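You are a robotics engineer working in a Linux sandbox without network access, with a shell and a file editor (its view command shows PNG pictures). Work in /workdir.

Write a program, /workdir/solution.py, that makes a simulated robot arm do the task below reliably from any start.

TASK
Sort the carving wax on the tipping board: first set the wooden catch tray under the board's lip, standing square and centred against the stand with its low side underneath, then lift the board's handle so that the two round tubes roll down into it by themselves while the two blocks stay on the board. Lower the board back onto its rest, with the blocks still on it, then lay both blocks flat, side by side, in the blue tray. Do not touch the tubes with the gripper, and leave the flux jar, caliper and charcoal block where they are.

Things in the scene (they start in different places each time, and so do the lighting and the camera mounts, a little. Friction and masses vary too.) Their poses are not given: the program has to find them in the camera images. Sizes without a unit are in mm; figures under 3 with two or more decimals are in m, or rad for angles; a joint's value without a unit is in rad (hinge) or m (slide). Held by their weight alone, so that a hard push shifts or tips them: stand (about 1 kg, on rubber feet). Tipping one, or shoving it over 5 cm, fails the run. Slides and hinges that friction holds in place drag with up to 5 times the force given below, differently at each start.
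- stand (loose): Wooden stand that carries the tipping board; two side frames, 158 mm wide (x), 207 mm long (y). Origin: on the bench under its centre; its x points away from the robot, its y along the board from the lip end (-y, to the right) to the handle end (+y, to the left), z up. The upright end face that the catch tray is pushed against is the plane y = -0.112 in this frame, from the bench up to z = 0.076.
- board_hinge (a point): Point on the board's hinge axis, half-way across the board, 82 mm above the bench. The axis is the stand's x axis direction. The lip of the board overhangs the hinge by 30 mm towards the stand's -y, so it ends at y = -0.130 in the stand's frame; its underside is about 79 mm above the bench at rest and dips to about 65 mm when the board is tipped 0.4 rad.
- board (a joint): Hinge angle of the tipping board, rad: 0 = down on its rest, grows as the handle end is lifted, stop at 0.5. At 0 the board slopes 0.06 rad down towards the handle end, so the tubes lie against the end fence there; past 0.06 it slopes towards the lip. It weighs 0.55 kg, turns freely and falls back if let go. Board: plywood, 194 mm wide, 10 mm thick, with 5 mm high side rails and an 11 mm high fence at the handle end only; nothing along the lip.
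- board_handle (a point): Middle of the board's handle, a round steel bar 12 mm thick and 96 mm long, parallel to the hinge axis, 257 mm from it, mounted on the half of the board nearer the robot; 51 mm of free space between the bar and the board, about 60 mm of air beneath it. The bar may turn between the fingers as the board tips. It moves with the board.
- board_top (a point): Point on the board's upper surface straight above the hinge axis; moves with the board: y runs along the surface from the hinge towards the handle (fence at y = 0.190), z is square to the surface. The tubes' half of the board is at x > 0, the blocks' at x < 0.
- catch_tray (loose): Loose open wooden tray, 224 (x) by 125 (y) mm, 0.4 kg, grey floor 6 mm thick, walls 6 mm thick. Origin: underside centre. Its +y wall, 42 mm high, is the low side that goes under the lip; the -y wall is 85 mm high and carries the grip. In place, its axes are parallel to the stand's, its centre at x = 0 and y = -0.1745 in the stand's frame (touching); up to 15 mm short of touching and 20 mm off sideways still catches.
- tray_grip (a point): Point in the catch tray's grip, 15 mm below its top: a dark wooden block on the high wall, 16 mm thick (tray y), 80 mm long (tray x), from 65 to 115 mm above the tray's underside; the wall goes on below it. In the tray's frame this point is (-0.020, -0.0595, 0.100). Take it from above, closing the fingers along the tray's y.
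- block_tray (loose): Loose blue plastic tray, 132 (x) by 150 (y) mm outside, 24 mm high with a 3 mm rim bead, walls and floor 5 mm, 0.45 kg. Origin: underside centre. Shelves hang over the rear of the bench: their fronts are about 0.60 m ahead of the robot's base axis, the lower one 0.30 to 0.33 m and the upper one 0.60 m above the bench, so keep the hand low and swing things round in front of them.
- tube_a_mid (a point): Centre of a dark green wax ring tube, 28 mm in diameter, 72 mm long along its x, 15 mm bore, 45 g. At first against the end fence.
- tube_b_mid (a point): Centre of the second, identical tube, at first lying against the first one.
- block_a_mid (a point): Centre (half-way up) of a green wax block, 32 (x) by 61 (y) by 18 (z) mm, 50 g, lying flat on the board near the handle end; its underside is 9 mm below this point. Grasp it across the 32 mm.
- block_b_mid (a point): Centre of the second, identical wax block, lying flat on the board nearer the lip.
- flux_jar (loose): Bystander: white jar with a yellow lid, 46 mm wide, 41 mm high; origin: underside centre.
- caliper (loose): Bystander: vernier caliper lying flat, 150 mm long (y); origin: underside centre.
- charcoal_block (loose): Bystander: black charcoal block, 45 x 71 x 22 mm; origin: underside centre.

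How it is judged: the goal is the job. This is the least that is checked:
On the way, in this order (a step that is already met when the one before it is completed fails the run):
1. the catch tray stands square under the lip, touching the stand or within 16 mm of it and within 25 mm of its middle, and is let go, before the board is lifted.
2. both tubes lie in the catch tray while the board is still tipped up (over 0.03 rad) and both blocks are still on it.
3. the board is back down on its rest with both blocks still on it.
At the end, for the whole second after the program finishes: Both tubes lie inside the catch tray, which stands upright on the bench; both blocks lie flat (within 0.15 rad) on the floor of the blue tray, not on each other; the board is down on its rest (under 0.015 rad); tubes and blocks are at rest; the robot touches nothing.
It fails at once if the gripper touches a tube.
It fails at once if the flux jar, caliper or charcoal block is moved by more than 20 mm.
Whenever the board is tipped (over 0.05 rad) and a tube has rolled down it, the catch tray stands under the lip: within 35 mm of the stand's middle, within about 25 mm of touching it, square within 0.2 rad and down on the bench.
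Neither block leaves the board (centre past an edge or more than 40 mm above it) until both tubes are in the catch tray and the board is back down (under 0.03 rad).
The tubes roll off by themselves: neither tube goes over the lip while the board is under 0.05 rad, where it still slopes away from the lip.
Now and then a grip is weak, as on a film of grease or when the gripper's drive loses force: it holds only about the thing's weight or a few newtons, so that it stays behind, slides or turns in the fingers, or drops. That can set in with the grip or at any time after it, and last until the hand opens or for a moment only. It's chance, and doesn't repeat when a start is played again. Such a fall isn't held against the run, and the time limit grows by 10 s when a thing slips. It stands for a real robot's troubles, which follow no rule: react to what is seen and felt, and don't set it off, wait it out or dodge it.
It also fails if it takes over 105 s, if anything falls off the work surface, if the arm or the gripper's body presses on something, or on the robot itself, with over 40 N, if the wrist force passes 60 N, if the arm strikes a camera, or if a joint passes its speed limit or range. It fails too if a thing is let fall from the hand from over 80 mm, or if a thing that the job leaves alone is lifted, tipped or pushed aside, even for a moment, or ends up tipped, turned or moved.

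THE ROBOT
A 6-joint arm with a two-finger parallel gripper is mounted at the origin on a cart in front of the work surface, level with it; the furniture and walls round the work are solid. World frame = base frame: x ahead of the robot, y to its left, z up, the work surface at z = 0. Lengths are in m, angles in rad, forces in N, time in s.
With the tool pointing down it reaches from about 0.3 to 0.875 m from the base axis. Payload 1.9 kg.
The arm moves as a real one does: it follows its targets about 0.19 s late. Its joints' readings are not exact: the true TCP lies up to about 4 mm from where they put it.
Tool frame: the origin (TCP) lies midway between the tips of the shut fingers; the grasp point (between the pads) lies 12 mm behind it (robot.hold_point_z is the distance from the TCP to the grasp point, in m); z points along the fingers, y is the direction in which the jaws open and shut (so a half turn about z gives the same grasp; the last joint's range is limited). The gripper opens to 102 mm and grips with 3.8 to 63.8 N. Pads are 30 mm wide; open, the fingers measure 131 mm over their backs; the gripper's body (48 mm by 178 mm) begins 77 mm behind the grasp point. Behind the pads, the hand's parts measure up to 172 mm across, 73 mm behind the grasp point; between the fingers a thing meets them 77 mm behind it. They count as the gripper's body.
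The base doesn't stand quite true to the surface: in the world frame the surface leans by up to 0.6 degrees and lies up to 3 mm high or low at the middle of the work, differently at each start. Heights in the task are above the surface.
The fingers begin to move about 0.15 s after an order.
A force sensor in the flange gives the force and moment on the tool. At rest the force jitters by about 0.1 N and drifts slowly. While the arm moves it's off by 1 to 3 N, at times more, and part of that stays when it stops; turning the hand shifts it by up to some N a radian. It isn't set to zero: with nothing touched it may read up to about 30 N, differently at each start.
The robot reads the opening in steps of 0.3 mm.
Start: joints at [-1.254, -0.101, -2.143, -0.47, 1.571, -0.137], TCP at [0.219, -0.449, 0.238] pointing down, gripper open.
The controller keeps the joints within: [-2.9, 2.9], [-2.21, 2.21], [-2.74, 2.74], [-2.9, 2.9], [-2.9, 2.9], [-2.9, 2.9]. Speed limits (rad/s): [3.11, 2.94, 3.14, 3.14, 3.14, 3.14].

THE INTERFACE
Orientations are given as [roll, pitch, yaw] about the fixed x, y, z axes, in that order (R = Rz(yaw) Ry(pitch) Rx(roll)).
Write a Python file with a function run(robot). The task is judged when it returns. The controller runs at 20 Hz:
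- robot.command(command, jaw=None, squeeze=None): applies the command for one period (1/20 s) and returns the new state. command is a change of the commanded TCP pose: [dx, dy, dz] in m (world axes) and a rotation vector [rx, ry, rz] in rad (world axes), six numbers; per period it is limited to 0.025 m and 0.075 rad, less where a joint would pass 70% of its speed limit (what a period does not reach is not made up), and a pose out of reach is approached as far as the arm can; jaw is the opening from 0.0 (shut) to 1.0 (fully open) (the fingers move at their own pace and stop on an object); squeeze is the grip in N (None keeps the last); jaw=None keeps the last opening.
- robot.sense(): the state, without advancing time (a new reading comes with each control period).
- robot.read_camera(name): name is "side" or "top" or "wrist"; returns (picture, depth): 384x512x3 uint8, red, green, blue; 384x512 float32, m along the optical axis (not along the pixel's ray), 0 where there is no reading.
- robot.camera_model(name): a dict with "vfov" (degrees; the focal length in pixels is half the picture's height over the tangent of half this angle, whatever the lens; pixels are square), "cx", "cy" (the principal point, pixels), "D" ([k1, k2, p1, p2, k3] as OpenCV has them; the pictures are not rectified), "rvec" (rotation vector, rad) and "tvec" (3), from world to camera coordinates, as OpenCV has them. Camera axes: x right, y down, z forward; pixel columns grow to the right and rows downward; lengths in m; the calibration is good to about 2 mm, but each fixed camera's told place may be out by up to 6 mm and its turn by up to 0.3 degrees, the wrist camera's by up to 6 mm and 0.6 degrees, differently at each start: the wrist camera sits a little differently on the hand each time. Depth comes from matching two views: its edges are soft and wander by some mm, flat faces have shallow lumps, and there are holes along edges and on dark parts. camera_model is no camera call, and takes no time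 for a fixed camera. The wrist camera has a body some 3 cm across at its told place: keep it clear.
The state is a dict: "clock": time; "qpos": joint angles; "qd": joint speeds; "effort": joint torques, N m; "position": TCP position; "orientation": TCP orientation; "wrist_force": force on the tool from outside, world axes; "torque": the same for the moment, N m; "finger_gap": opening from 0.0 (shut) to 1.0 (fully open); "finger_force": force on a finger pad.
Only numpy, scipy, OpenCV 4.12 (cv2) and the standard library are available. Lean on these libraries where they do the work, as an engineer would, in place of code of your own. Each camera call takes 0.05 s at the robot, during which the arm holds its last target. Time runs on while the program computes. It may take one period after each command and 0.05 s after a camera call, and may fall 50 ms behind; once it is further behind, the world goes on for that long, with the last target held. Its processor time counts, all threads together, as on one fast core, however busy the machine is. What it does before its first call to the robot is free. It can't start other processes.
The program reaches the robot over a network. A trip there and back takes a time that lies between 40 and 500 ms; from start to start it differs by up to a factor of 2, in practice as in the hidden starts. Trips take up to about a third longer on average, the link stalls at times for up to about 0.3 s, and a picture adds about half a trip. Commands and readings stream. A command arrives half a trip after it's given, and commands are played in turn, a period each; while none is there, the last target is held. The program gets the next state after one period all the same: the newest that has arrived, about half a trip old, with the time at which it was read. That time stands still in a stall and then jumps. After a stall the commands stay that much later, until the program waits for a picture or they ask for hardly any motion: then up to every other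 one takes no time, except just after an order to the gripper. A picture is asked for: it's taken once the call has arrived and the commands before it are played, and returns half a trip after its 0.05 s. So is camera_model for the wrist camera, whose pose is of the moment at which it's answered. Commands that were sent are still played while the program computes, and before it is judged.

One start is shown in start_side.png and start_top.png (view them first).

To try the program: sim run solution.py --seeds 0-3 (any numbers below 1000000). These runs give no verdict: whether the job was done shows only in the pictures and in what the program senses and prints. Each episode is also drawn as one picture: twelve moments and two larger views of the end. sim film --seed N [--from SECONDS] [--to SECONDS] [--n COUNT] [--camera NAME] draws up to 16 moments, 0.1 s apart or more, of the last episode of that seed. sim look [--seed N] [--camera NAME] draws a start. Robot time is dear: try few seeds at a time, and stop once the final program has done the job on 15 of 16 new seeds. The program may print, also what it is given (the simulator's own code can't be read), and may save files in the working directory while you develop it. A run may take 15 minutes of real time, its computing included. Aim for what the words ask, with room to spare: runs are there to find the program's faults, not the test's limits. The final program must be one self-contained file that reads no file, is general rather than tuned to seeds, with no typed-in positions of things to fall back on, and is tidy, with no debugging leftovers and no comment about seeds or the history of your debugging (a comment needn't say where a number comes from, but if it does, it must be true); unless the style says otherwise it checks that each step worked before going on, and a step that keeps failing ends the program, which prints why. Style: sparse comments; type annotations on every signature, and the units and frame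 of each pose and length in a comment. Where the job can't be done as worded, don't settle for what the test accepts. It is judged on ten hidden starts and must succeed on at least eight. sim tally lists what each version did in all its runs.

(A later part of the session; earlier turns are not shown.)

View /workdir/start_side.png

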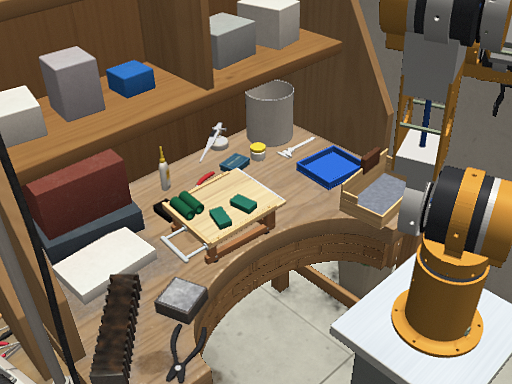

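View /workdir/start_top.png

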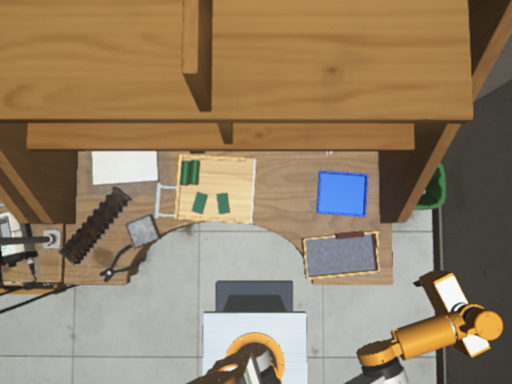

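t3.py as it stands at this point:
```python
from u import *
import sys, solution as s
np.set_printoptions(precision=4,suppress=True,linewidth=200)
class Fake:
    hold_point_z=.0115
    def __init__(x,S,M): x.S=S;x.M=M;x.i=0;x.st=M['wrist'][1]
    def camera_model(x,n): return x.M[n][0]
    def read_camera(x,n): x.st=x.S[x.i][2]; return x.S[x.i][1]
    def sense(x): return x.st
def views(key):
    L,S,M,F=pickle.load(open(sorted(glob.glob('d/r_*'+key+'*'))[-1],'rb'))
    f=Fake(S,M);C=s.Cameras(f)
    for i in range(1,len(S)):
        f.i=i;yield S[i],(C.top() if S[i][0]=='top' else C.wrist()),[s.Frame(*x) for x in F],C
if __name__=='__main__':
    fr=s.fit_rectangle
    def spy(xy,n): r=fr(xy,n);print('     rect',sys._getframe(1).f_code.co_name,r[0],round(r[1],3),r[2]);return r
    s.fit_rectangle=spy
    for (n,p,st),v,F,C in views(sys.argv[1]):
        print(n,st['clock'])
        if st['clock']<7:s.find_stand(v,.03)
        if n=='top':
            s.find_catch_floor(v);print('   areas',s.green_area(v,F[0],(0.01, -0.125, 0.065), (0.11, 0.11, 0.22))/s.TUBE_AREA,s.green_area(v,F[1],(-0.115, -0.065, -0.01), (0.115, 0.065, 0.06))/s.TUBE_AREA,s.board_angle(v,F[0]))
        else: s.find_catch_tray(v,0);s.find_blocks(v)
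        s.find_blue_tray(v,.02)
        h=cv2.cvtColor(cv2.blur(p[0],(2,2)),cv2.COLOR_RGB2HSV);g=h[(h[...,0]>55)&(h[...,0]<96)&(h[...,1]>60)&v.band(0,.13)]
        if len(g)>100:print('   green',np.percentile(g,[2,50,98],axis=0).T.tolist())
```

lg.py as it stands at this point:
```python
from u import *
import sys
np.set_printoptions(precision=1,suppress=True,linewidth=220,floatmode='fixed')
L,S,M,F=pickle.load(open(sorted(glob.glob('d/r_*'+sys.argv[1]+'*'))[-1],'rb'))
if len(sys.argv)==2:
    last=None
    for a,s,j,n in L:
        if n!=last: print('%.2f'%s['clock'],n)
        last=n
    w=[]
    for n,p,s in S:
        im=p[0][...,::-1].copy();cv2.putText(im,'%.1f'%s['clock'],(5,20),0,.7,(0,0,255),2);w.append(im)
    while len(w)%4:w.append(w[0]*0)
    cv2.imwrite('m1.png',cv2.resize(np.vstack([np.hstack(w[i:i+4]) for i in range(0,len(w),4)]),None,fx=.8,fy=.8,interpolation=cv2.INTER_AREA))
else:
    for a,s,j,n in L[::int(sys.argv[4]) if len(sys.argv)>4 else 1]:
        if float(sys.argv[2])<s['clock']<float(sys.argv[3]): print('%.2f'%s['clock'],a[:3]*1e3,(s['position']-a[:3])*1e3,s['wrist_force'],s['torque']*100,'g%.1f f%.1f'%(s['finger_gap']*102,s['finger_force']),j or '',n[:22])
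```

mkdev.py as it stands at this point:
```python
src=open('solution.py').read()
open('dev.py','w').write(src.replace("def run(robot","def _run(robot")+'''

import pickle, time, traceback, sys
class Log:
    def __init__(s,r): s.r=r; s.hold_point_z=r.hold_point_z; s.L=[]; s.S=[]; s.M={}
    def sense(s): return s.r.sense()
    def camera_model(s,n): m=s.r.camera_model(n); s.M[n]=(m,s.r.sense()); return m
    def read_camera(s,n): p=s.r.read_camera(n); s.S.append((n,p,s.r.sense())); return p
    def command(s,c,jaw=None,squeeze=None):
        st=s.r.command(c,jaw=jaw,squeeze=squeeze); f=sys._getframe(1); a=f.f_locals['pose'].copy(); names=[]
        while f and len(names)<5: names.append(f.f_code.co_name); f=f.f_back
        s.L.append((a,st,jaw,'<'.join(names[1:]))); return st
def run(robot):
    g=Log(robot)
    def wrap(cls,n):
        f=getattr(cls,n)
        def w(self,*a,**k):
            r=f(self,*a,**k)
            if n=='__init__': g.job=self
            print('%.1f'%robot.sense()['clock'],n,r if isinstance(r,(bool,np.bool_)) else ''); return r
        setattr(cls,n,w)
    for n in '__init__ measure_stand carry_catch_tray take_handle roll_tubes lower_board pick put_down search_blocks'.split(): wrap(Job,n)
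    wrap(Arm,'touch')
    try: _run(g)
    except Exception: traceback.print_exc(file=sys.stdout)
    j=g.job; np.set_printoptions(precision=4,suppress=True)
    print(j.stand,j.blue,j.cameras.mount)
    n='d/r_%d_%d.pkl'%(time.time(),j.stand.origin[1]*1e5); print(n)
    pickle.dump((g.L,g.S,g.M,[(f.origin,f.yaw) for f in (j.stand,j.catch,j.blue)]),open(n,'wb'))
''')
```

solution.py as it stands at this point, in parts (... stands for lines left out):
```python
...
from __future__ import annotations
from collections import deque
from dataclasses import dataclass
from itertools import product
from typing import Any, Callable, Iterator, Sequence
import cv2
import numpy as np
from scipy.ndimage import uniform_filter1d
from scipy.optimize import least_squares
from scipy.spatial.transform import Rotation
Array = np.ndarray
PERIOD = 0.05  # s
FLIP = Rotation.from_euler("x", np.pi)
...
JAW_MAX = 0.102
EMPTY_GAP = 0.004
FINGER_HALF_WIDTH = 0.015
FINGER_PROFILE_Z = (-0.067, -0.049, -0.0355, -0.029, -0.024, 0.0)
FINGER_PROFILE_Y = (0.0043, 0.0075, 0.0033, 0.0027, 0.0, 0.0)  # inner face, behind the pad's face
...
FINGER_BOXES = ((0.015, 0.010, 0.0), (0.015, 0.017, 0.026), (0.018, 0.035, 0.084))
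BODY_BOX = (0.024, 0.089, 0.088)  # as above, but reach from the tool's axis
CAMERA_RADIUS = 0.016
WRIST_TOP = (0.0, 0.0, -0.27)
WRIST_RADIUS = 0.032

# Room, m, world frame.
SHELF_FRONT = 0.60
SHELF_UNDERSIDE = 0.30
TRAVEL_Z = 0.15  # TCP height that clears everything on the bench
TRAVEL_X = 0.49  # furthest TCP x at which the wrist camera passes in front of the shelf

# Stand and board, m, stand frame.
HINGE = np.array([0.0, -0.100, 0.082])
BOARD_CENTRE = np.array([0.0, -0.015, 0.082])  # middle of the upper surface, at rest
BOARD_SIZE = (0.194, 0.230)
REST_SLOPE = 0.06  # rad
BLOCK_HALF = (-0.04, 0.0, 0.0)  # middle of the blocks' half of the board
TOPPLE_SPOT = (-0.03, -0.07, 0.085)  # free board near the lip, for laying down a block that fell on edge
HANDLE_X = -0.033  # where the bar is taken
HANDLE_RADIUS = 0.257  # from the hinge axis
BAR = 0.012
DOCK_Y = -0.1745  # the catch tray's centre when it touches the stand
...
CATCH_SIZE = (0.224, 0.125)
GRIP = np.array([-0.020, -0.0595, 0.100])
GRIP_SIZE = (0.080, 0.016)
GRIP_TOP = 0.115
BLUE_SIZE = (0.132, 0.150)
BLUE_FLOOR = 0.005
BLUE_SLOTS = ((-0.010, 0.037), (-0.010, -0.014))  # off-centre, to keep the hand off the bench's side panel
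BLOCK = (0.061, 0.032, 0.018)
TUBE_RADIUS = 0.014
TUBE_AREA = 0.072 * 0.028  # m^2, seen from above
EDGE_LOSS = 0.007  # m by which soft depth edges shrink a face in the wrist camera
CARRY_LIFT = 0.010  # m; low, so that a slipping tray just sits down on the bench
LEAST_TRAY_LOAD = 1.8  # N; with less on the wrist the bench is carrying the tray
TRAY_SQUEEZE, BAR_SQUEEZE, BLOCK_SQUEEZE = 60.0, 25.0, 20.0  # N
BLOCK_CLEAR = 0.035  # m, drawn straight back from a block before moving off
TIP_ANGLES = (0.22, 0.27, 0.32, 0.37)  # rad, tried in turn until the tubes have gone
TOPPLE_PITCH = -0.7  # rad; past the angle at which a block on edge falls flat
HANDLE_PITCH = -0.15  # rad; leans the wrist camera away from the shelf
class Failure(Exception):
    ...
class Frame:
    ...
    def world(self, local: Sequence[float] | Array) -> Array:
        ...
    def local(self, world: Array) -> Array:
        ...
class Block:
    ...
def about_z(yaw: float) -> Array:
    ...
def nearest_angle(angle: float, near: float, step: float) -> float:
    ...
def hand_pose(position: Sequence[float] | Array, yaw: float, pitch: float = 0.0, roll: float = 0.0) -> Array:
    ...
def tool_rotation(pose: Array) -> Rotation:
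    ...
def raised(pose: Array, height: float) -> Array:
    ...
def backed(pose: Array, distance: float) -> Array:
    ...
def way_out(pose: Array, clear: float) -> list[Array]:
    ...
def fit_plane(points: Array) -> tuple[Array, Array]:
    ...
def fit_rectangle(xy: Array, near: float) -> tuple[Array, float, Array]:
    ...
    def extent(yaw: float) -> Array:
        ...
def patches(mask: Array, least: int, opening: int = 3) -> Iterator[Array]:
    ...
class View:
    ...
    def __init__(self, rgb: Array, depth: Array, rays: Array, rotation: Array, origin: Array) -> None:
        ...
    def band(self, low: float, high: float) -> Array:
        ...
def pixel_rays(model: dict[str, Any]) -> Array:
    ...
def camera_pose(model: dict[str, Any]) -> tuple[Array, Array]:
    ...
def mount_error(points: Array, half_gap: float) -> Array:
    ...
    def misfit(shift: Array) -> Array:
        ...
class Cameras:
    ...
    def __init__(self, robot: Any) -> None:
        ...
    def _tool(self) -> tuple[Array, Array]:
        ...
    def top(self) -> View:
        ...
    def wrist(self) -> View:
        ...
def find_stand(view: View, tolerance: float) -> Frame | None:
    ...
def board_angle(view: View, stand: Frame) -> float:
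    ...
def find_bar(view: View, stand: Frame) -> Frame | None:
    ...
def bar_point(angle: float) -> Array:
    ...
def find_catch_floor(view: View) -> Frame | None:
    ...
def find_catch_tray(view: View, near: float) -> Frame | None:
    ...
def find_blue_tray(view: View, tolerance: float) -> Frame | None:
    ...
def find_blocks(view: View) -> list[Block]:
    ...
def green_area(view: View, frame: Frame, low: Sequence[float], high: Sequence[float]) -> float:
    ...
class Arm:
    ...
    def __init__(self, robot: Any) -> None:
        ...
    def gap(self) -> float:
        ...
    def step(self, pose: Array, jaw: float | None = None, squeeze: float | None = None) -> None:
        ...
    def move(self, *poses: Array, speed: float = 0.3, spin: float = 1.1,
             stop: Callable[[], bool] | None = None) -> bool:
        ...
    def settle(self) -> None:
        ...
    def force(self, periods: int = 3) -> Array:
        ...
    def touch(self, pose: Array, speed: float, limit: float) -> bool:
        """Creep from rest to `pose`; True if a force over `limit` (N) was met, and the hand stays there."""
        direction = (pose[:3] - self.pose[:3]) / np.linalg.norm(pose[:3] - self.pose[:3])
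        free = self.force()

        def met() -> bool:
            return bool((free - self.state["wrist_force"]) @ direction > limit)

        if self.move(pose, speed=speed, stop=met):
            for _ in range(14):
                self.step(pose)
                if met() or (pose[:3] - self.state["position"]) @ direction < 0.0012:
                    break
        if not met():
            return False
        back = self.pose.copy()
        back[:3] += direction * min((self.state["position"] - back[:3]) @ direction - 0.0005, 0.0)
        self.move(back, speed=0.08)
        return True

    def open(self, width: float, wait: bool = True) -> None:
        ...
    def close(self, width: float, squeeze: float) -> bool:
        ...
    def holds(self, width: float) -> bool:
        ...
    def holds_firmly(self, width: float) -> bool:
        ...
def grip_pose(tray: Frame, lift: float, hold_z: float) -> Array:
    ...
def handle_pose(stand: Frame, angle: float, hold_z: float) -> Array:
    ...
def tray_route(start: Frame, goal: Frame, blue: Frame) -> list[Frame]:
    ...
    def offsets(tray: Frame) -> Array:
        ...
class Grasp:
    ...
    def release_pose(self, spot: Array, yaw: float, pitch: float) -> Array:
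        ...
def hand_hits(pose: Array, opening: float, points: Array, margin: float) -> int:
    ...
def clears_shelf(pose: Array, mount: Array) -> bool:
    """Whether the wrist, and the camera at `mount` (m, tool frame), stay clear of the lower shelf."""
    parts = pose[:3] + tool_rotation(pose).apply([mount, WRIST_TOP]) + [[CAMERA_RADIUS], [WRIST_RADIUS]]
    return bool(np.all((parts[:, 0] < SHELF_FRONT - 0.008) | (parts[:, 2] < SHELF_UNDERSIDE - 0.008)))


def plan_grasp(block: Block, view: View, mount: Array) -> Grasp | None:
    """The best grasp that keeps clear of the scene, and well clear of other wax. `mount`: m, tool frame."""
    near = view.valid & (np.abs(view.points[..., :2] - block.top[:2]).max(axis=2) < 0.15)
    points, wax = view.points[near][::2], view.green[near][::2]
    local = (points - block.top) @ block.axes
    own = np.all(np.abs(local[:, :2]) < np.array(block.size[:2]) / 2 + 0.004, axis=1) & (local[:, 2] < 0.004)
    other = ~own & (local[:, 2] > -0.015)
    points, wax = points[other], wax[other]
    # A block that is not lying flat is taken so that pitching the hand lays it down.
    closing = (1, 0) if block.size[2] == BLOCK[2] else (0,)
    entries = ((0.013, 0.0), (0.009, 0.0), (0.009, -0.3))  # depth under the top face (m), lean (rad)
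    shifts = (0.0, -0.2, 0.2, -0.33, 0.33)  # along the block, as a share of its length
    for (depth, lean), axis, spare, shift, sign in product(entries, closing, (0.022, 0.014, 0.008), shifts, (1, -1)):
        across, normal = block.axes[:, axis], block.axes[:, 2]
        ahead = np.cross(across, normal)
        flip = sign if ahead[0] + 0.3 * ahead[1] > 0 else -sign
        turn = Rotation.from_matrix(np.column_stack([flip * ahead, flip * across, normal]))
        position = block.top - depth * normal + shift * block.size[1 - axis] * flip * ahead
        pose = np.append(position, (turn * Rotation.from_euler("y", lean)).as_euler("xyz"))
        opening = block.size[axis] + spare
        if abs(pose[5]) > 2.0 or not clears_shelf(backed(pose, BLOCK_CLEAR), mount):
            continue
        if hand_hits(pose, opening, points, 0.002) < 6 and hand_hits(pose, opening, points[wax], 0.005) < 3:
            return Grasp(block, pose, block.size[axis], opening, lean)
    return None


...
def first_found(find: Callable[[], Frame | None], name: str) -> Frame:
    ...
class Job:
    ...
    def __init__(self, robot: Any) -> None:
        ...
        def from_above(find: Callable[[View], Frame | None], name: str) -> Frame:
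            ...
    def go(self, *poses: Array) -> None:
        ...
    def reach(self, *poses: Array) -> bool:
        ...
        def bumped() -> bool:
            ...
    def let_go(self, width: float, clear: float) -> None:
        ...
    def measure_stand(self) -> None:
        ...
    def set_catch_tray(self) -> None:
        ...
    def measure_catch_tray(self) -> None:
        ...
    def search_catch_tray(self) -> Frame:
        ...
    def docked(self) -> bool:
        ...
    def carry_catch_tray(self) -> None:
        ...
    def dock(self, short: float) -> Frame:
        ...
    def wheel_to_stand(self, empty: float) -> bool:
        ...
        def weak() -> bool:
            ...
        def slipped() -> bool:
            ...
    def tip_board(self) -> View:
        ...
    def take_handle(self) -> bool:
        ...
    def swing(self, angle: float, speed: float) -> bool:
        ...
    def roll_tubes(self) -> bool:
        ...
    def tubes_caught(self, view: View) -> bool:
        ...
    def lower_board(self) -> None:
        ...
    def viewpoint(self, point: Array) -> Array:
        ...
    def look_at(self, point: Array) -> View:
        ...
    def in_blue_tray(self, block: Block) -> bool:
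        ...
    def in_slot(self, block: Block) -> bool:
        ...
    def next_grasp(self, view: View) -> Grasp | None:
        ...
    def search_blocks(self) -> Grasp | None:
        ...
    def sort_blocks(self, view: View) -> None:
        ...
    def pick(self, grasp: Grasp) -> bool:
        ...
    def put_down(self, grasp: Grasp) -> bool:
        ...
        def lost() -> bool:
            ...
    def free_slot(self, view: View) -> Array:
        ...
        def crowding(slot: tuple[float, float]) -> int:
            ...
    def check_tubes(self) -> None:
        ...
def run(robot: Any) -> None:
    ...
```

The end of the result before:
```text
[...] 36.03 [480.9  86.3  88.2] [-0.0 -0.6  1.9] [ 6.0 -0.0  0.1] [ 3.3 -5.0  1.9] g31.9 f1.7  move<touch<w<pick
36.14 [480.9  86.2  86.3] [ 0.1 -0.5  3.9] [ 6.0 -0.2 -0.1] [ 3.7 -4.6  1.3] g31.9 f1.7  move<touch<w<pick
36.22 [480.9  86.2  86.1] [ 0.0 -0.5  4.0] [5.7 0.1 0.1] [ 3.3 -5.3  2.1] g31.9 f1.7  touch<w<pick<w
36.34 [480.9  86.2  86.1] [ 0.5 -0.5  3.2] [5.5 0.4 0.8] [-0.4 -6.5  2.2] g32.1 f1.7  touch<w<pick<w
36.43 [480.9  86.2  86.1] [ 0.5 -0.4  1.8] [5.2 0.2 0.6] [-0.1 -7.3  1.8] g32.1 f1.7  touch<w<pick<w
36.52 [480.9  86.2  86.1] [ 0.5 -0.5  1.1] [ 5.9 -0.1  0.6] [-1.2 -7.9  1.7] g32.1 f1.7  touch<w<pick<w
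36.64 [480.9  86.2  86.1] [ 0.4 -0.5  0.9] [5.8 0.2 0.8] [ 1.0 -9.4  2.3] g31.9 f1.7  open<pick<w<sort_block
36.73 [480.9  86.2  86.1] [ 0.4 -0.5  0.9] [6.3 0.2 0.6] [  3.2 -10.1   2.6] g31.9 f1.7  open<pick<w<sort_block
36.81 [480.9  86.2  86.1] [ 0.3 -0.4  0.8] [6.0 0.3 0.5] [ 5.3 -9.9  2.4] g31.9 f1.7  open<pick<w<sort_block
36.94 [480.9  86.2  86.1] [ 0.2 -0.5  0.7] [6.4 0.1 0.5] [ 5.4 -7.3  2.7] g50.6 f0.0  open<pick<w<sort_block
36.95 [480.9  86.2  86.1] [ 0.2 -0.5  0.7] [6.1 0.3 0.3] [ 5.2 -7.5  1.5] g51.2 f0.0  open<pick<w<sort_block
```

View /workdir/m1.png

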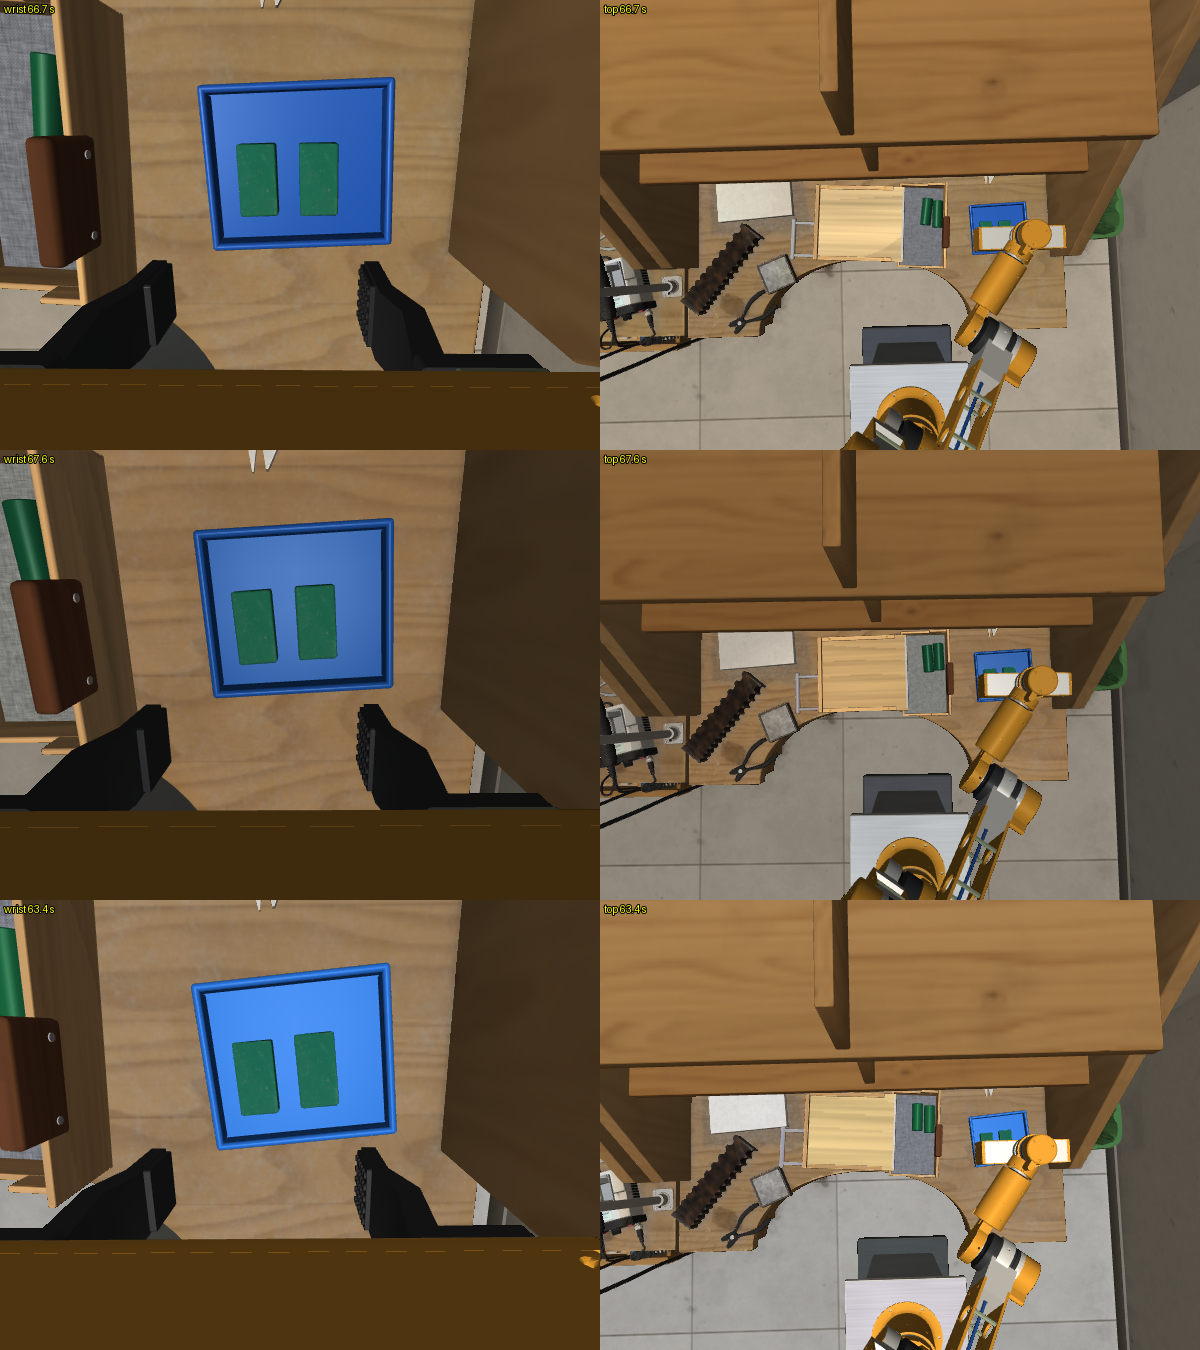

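```bash
cd /workdir; python3 - <<'E'
from t3 import *
for key in '17267 13266 12937 14640'.split():
    (n,p,st),v,F,C=next(views(key));P=v.points[v.band(.315,.345)&(abs(v.points[...,1]+.15)<.1)&(v.points[...,0]>.55)&(v.points[...,0]<.7)]
    print(np.percentile(P[:,0],[1,5,50]),np.median(P[:,2]),s.find_stand(v,.035).origin-F[0].origin)
s=open('solution.py').read()
def rep(a,b):
    global s
    assert s.count(a)==1,(s.count(a),a)
    s=s.replace(a,b)
rep("@ direction - 0.0005, 0.0)","@ direction, 0.0)")
rep("TRAVEL_X = 0.49 ","TRAVEL_X = 0.485 ")
rep("(parts[:, 0] < SHELF_FRONT - 0.008) | (parts[:, 2] < SHELF_UNDERSIDE - 0.008)","(parts[:, 0] < SHELF_FRONT - 0.015) | (parts[:, 2] < SHELF_UNDERSIDE - 0.015)")
rep("shifts = (0.0, -0.2, 0.2, -0.33, 0.33)","shifts = (0.0, -0.1, -0.2, 0.2, -0.33, 0.33)")
rep("""(0.022, 0.014, 0.008), shifts, (1, -1)):""","""(0.022, 0.014, 0.008), shifts, (1, -1)):""")
open('solution.py','w').write(s)
E
cat > mkinj.py <<'E'
import sys,subprocess
subprocess.run(['python3','mkdev.py'])
s=open('dev.py').read()
s=s.replace("        st=s.r.command(c,jaw=jaw,squeeze=squeeze); f=","        st=s.inject(c,jaw,squeeze); f=")
s=s.replace("def run(robot):\n",'''    def inject(s,c,jaw,squeeze):
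        if not hasattr(s,'todo'): s.todo=%s; s.t=0; s.fake=None
        f=sys._getframe(2); p=f.f_locals['pose']; names=[]
        while f: names.append(f.f_code.co_name); f=f.f_back
        if jaw is not None: s.t=0; s.fake=None
        if s.t:
            s.t-=1
            if s.t==0: jaw=0.
        for k in s.todo[:1]:
            if k[0] in names and 'move' in names and eval(k[1]):
                s.todo.pop(0); print('INJECT',k,'%%.1f'%%s.r.sense()['clock'])
                g=s.r.sense()['finger_gap']
                if k[2]=='loose': jaw=g+.02; s.fake=60.
                else: jaw=g+.06; s.t=8
        st=s.r.command(c,jaw=jaw,squeeze=squeeze)
        if s.fake: st=dict(st,finger_force=s.fake)
        return st
def run(robot):
'''%sys.argv[1])
open('inj.py','w').write(s)
E
python3 mkinj.py "[('wheel_to_stand','p[5]<1.0','loose'),('roll_tubes','p[3]>.16','drop'),('put_down','p[1]<.02','drop')]"; sim run inj.py --seeds 5
```

```text
[0.6035 0.6054 0.6259] 0.33085787 [-0.0046  0.0061 -0.0022]
[0.6084 0.6117 0.6351] 0.3293075 [ 0.0036  0.0036 -0.006 ]
[0.6041 0.6056 0.625 ] 0.330648 [ 0.0004 -0.0036 -0.0035]
[0.6007 0.6027 0.6238] 0.33208346 [-0.0043  0.0045 -0.0039]
seed 5: ran (85.03 s, 0.07 s of it while the program computed)
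  peaks (forces smoothed over 0.04 s; joint_speed as a share of its limit): {'wrist_N': 9.29, 'joint_speed': 0.54}
  printed:
    0.6 __init__ 
    4.1 measure_stand 
    INJECT ('wheel_to_stand', 'p[5]<1.0', 'loose') 10.9
    the grip on the catch tray was weak
    13.0 touch True
    14.2 carry_catch_tray 
    catch tray: -151 mm off centre, 137 mm short, 0.80 rad askew
    22.8 touch True
    23.8 touch False
    25.2 carry_catch_tray 
    catch tray: 1 mm off centre, 1 mm short, -0.01 rad askew
    31.4 take_handle True
    INJECT ('roll_tubes', 'p[3]>.16', 'drop') 32.2
    32.6 roll_tubes False
    33.7 lower_board 
    the grip on the handle was weak
    37.6 take_handle True
    40.3 roll_tubes True
    43.1 touch False
    44.6 lower_board 
    49.9 pick True
    INJECT ('put_down', 'p[1]<.02', 'drop') 50.3
    51.2 put_down False
    a block fell from the hand
    61.2 search_blocks 
    64.8 pick True
    70.7 touch True
    72.4 put_down True
    82.0 search_blocks 
    stopped: the blocks could not both be laid in the blue tray
    Frame(origin=array([0.5367, 0.1632, 0.0034]), yaw=-0.03596286268551108) Frame(origin=array([ 0.5151, -0.258 , -0.0022]), yaw=0.07195383560873568) [ 0.0696  0.0163 -0.172 ]
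    d/r_1799218175_16318.pkl
seed 5 drawn, picture: /workdir/pics/film_7_5.png
1 run
```

```bash
cd /workdir; python3 lg.py 16318 >/dev/null; python3 lg.py 16318 10.6 13.2 2 | cut -c1-130; python3 lg.py 16318 32 34 2 | cut -c1-130
```

View /workdir/m1.png

```text
10.68 [ 381.3 -265.8   96.4] [  9.5 -31.0  -0.7] [  3.5 -25.6  -8.0] [-168.5  -55.9  103.7] g15.7 f60.0  move<wheel_to_stand<ca
10.78 [ 380.9 -255.3   96.6] [  6.2 -32.4  -0.6] [  4.4 -25.7  -8.5] [-168.7  -46.7  104.3] g15.7 f60.0  move<wheel_to_stand<ca
10.88 [ 382.1 -245.5   96.8] [  1.6 -31.2  -0.3] [  2.5 -26.3  -7.9] [-167.4  -49.1  104.6] g15.7 f60.0  move<wheel_to_stand<ca
10.97 [ 384.7 -236.3   97.0] [ -2.5 -30.9  -0.2] [  3.2 -24.9  -7.0] [-165.1  -46.9  103.8] g15.7 f60.0  move<wheel_to_stand<ca
11.07 [ 388.0 -227.4   97.2] [ -6.3 -29.4  -0.1] [  3.8 -24.0  -7.5] [-166.0  -46.5  103.2] g15.7 f60.0  move<wheel_to_stand<ca
11.18 [ 391.9 -218.9   97.4] [ -9.1 -28.1  -0.1] [  2.9 -24.5  -8.7] [-167.9  -43.2  102.7] g15.7 f60.0  move<wheel_to_stand<ca
11.28 [ 396.1 -210.6   97.6] [-10.5 -27.8   0.6] [  1.5 -24.3  -3.7] [-161.3  -21.9  101.3] g17.2 f60.0  move<wheel_to_stand<ca
11.36 [ 400.8 -202.6   97.8] [-12.5 -28.7   0.9] [  1.4 -27.5  -4.5] [-201.3  -12.1  121.9] g17.7 f60.0  move<wheel_to_stand<ca
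11.47 [ 403.4 -198.8   97.9] [-11.0 -22.3   0.9] [ -0.0 -25.3  -3.5] [-172.2  -12.0  111.1] g17.7 f60.0  settle<carry_catch_tra
11.58 [ 403.4 -198.8   97.9] [ -6.5 -13.2   1.0] [  2.5 -23.9  -6.0] [-162.2  -18.5  105.1] g17.7 f60.0  settle<carry_catch_tra
11.65 [ 403.4 -198.8   97.9] [-3.7 -7.9  1.0] [  3.0 -24.6  -4.2] [-161.7  -21.6  100.4] g17.7 f60.0  settle<carry_catch_tra
11.77 [ 403.4 -198.8   97.9] [-0.9 -2.4  1.1] [  0.3 -25.2  -4.0] [-169.7   -9.8  104.6] g17.7 f60.0  settle<carry_catch_tra
11.87 [ 403.4 -198.8   97.9] [-0.1 -1.1  1.1] [  1.1 -25.5  -3.5] [-166.9  -11.3  105.6] g17.7 f60.0  settle<carry_catch_tra
11.97 [ 403.4 -198.8   97.9] [ 0.1 -1.0  1.0] [  0.7 -24.2  -1.2] [-154.7    5.8  106.4] g17.7 f60.0  settle<carry_catch_tra
12.07 [ 403.4 -198.8   97.9] [ 0.2 -1.0  1.0] [ -0.4 -24.0   0.7] [-150.4   22.5  106.9] g17.7 f60.0  force<touch<w<carry_ca
12.16 [ 403.4 -198.8   97.9] [ 0.3 -0.9  1.0] [ -1.1 -24.9   2.4] [-158.2   33.5  106.7] g17.7 f60.0  force<touch<w<carry_ca
12.26 [ 403.4 -198.8   97.3] [ 0.4 -0.9  1.6] [ -1.2 -24.7   2.3] [-157.5   34.1  105.8] g17.7 f60.0  move<touch<w<carry_cat
12.38 [ 403.4 -198.8   96.1] [ 0.4 -1.0  2.8] [ -1.3 -24.8   2.3] [-159.0   34.6  106.8] g17.7 f60.0  move<touch<w<carry_cat
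12.47 [ 403.4 -198.8   94.9] [ 0.4 -0.9  3.9] [  0.4 -24.1   2.8] [-153.0   11.3  103.8] g17.7 f60.0  move<touch<w<carry_cat
12.57 [ 403.4 -198.8   93.7] [ 0.5 -0.8  4.6] [ -0.9 -23.7   3.5] [-136.1   18.3  103.9] g17.7 f60.0  move<touch<w<carry_cat
12.68 [ 403.4 -198.8   92.5] [ 0.7 -0.9  5.0] [ -0.3 -23.7   3.9] [-131.1   21.1  105.8] g17.7 f60.0  move<touch<w<carry_cat
12.78 [ 403.4 -198.8   91.3] [ 1.1 -1.1  5.3] [ -0.6 -23.3   5.0] [-122.8   25.7  103.8] g17.7 f60.0  move<touch<w<carry_cat
12.88 [ 403.4 -198.8   94.4] [ 1.3 -1.2  1.3] [ -0.4 -22.4   5.0] [-116.8   21.3  104.2] g17.7 f60.0  move<touch<w<carry_cat
12.97 [ 403.4 -198.8   96.6] [ 1.4 -1.2 -2.0] [ -0.1 -22.7   5.5] [-113.8   17.5  104.8] g17.7 f60.0  move<touch<w<carry_cat
13.08 [ 403.4 -198.8   96.6] [ 1.3 -1.0 -2.7] [  0.7 -22.5   2.5] [-115.5    9.0  105.2] g17.7 f4.3  open<let_go<carry_catc
13.17 [ 403.4 -198.8   96.6] [ 0.5 -0.4 -2.6] [  1.9 -23.9  -6.7] [-156.7  -28.3   97.3] g17.7 f1.7  open<let_go<carry_catc
32.03 [511.4 322.1  86.4] [ -0.4  -0.3 -16.2] [ -0.7 -22.7  -7.4] [-167.5   27.3   37.4] g11.6 f25.0  move<swing<roll_tubes<
32.14 [511.4 322.0  91.4] [ -0.2   0.0 -15.6] [ -0.1 -22.9  -8.1] [-155.7   31.5   38.4] g11.6 f25.0  move<swing<roll_tubes<
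32.24 [511.4 321.9  96.4] [ -0.1   0.3 -15.7] [  0.0 -20.8  -8.0] [-151.7   28.2   36.6] g11.6 f25.0  move<swing<roll_tubes<
32.36 [511.4 321.6 101.4] [ -0.0   0.6 -14.8] [  0.1 -20.7  -8.0] [-146.7   29.1   38.1] g11.6 f25.0  move<swing<roll_tubes<
32.45 [511.4 321.2 106.4] [  0.0   0.8 -15.2] [ -0.2 -19.9  -7.7] [-142.8   30.1   39.8] g11.6 f25.0  move<swing<roll_tubes<
32.56 [511.4 320.8 111.1] [  0.3   0.9 -14.4] [  0.3 -22.1  -4.4] [-163.1    3.9   25.8] g14.1 f0.0  move<swing<roll_tubes<
32.65 [511.4 320.7 112.5] [  0.9   0.8 -10.6] [  0.6 -22.5  -4.8] [-163.8    2.7   24.9] g17.2 f0.0 0.4411764705882353 open<lower_
32.75 [511.4 320.7 112.5] [ 0.7  0.3 -5.8] [  0.9 -23.0  -5.7] [-166.9    5.0   26.9] g17.7 f0.0  open<lower_board<w<tip
32.84 [511.4 320.7 112.5] [ 0.6 -0.2 -2.3] [  1.5 -22.3  -5.5] [-167.7    1.3   23.3] g17.7 f0.0  open<lower_board<w<tip
32.96 [511.4 320.7 112.5] [ 0.6 -0.4 -0.2] [  0.7 -22.5  -4.9] [-166.4    4.1   25.3] g31.9 f0.0  open<lower_board<w<tip
33.06 [511.4 320.7 112.5] [ 0.2 -0.2 -0.2] [  0.7 -22.9  -4.6] [-164.7    2.7   24.4] g43.5 f0.0  open<lower_board<w<tip
33.15 [511.4 320.7 113.6] [-0.1 -0.0 -1.4] [  1.0 -22.8  -4.7] [-166.0    1.5   24.2] g44.7 f0.0  move<lower_board<w<tip
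33.24 [511.4 320.7 119.0] [-0.1 -0.0 -6.7] [  1.1 -22.9  -4.7] [-165.9    0.0   22.6] g45.0 f0.0  move<lower_board<w<tip
33.36 [511.4 320.7 128.6] [ -0.0   0.0 -15.8] [  0.7 -23.1  -5.4] [-166.3    3.0   24.0] g45.0 f0.0  move<lower_board<w<tip
33.45 [511.4 320.7 139.3] [ -0.1  -0.1 -25.0] [  0.2 -23.2  -5.0] [-169.6    2.6   24.8] g45.0 f0.0  move<lower_board<w<tip
33.56 [511.4 320.7 146.8] [ -0.7  -0.4 -27.7] [  0.1 -23.1  -4.6] [-166.7    4.5   26.8] g45.0 f0.0  move<lower_board<w<tip
33.66 [511.4 320.7 150.0] [ -0.6  -0.4 -21.9] [  1.1 -24.1  -5.5] [-171.0    3.7   25.9] g45.0 f0.0  move<lower_board<w<tip
33.75 [511.4 320.7 150.1] [  0.3  -0.1 -11.8] [  0.5 -23.9  -4.3] [-165.4    3.0   25.3] g45.0 f0.0  move<go<take_handle<w
33.86 [511.4 320.6 150.3] [ 0.7  0.2 -3.5] [ -0.0 -23.1  -3.9] [-164.3    2.8   23.9] g45.0 f0.0  move<go<take_handle<w
33.94 [511.4 320.6 150.7] [ 0.6  0.1 -1.3] [  0.4 -23.0  -3.7] [-162.2    5.8   26.7] g45.0 f0.0  move<go<take_handle<w
33.94 [511.4 320.6 151.1] [ 0.6  0.1 -1.7] [  0.4 -23.0  -3.7] [-162.2    5.8   26.7] g45.0 f0.0  move<go<take_handle<w
```

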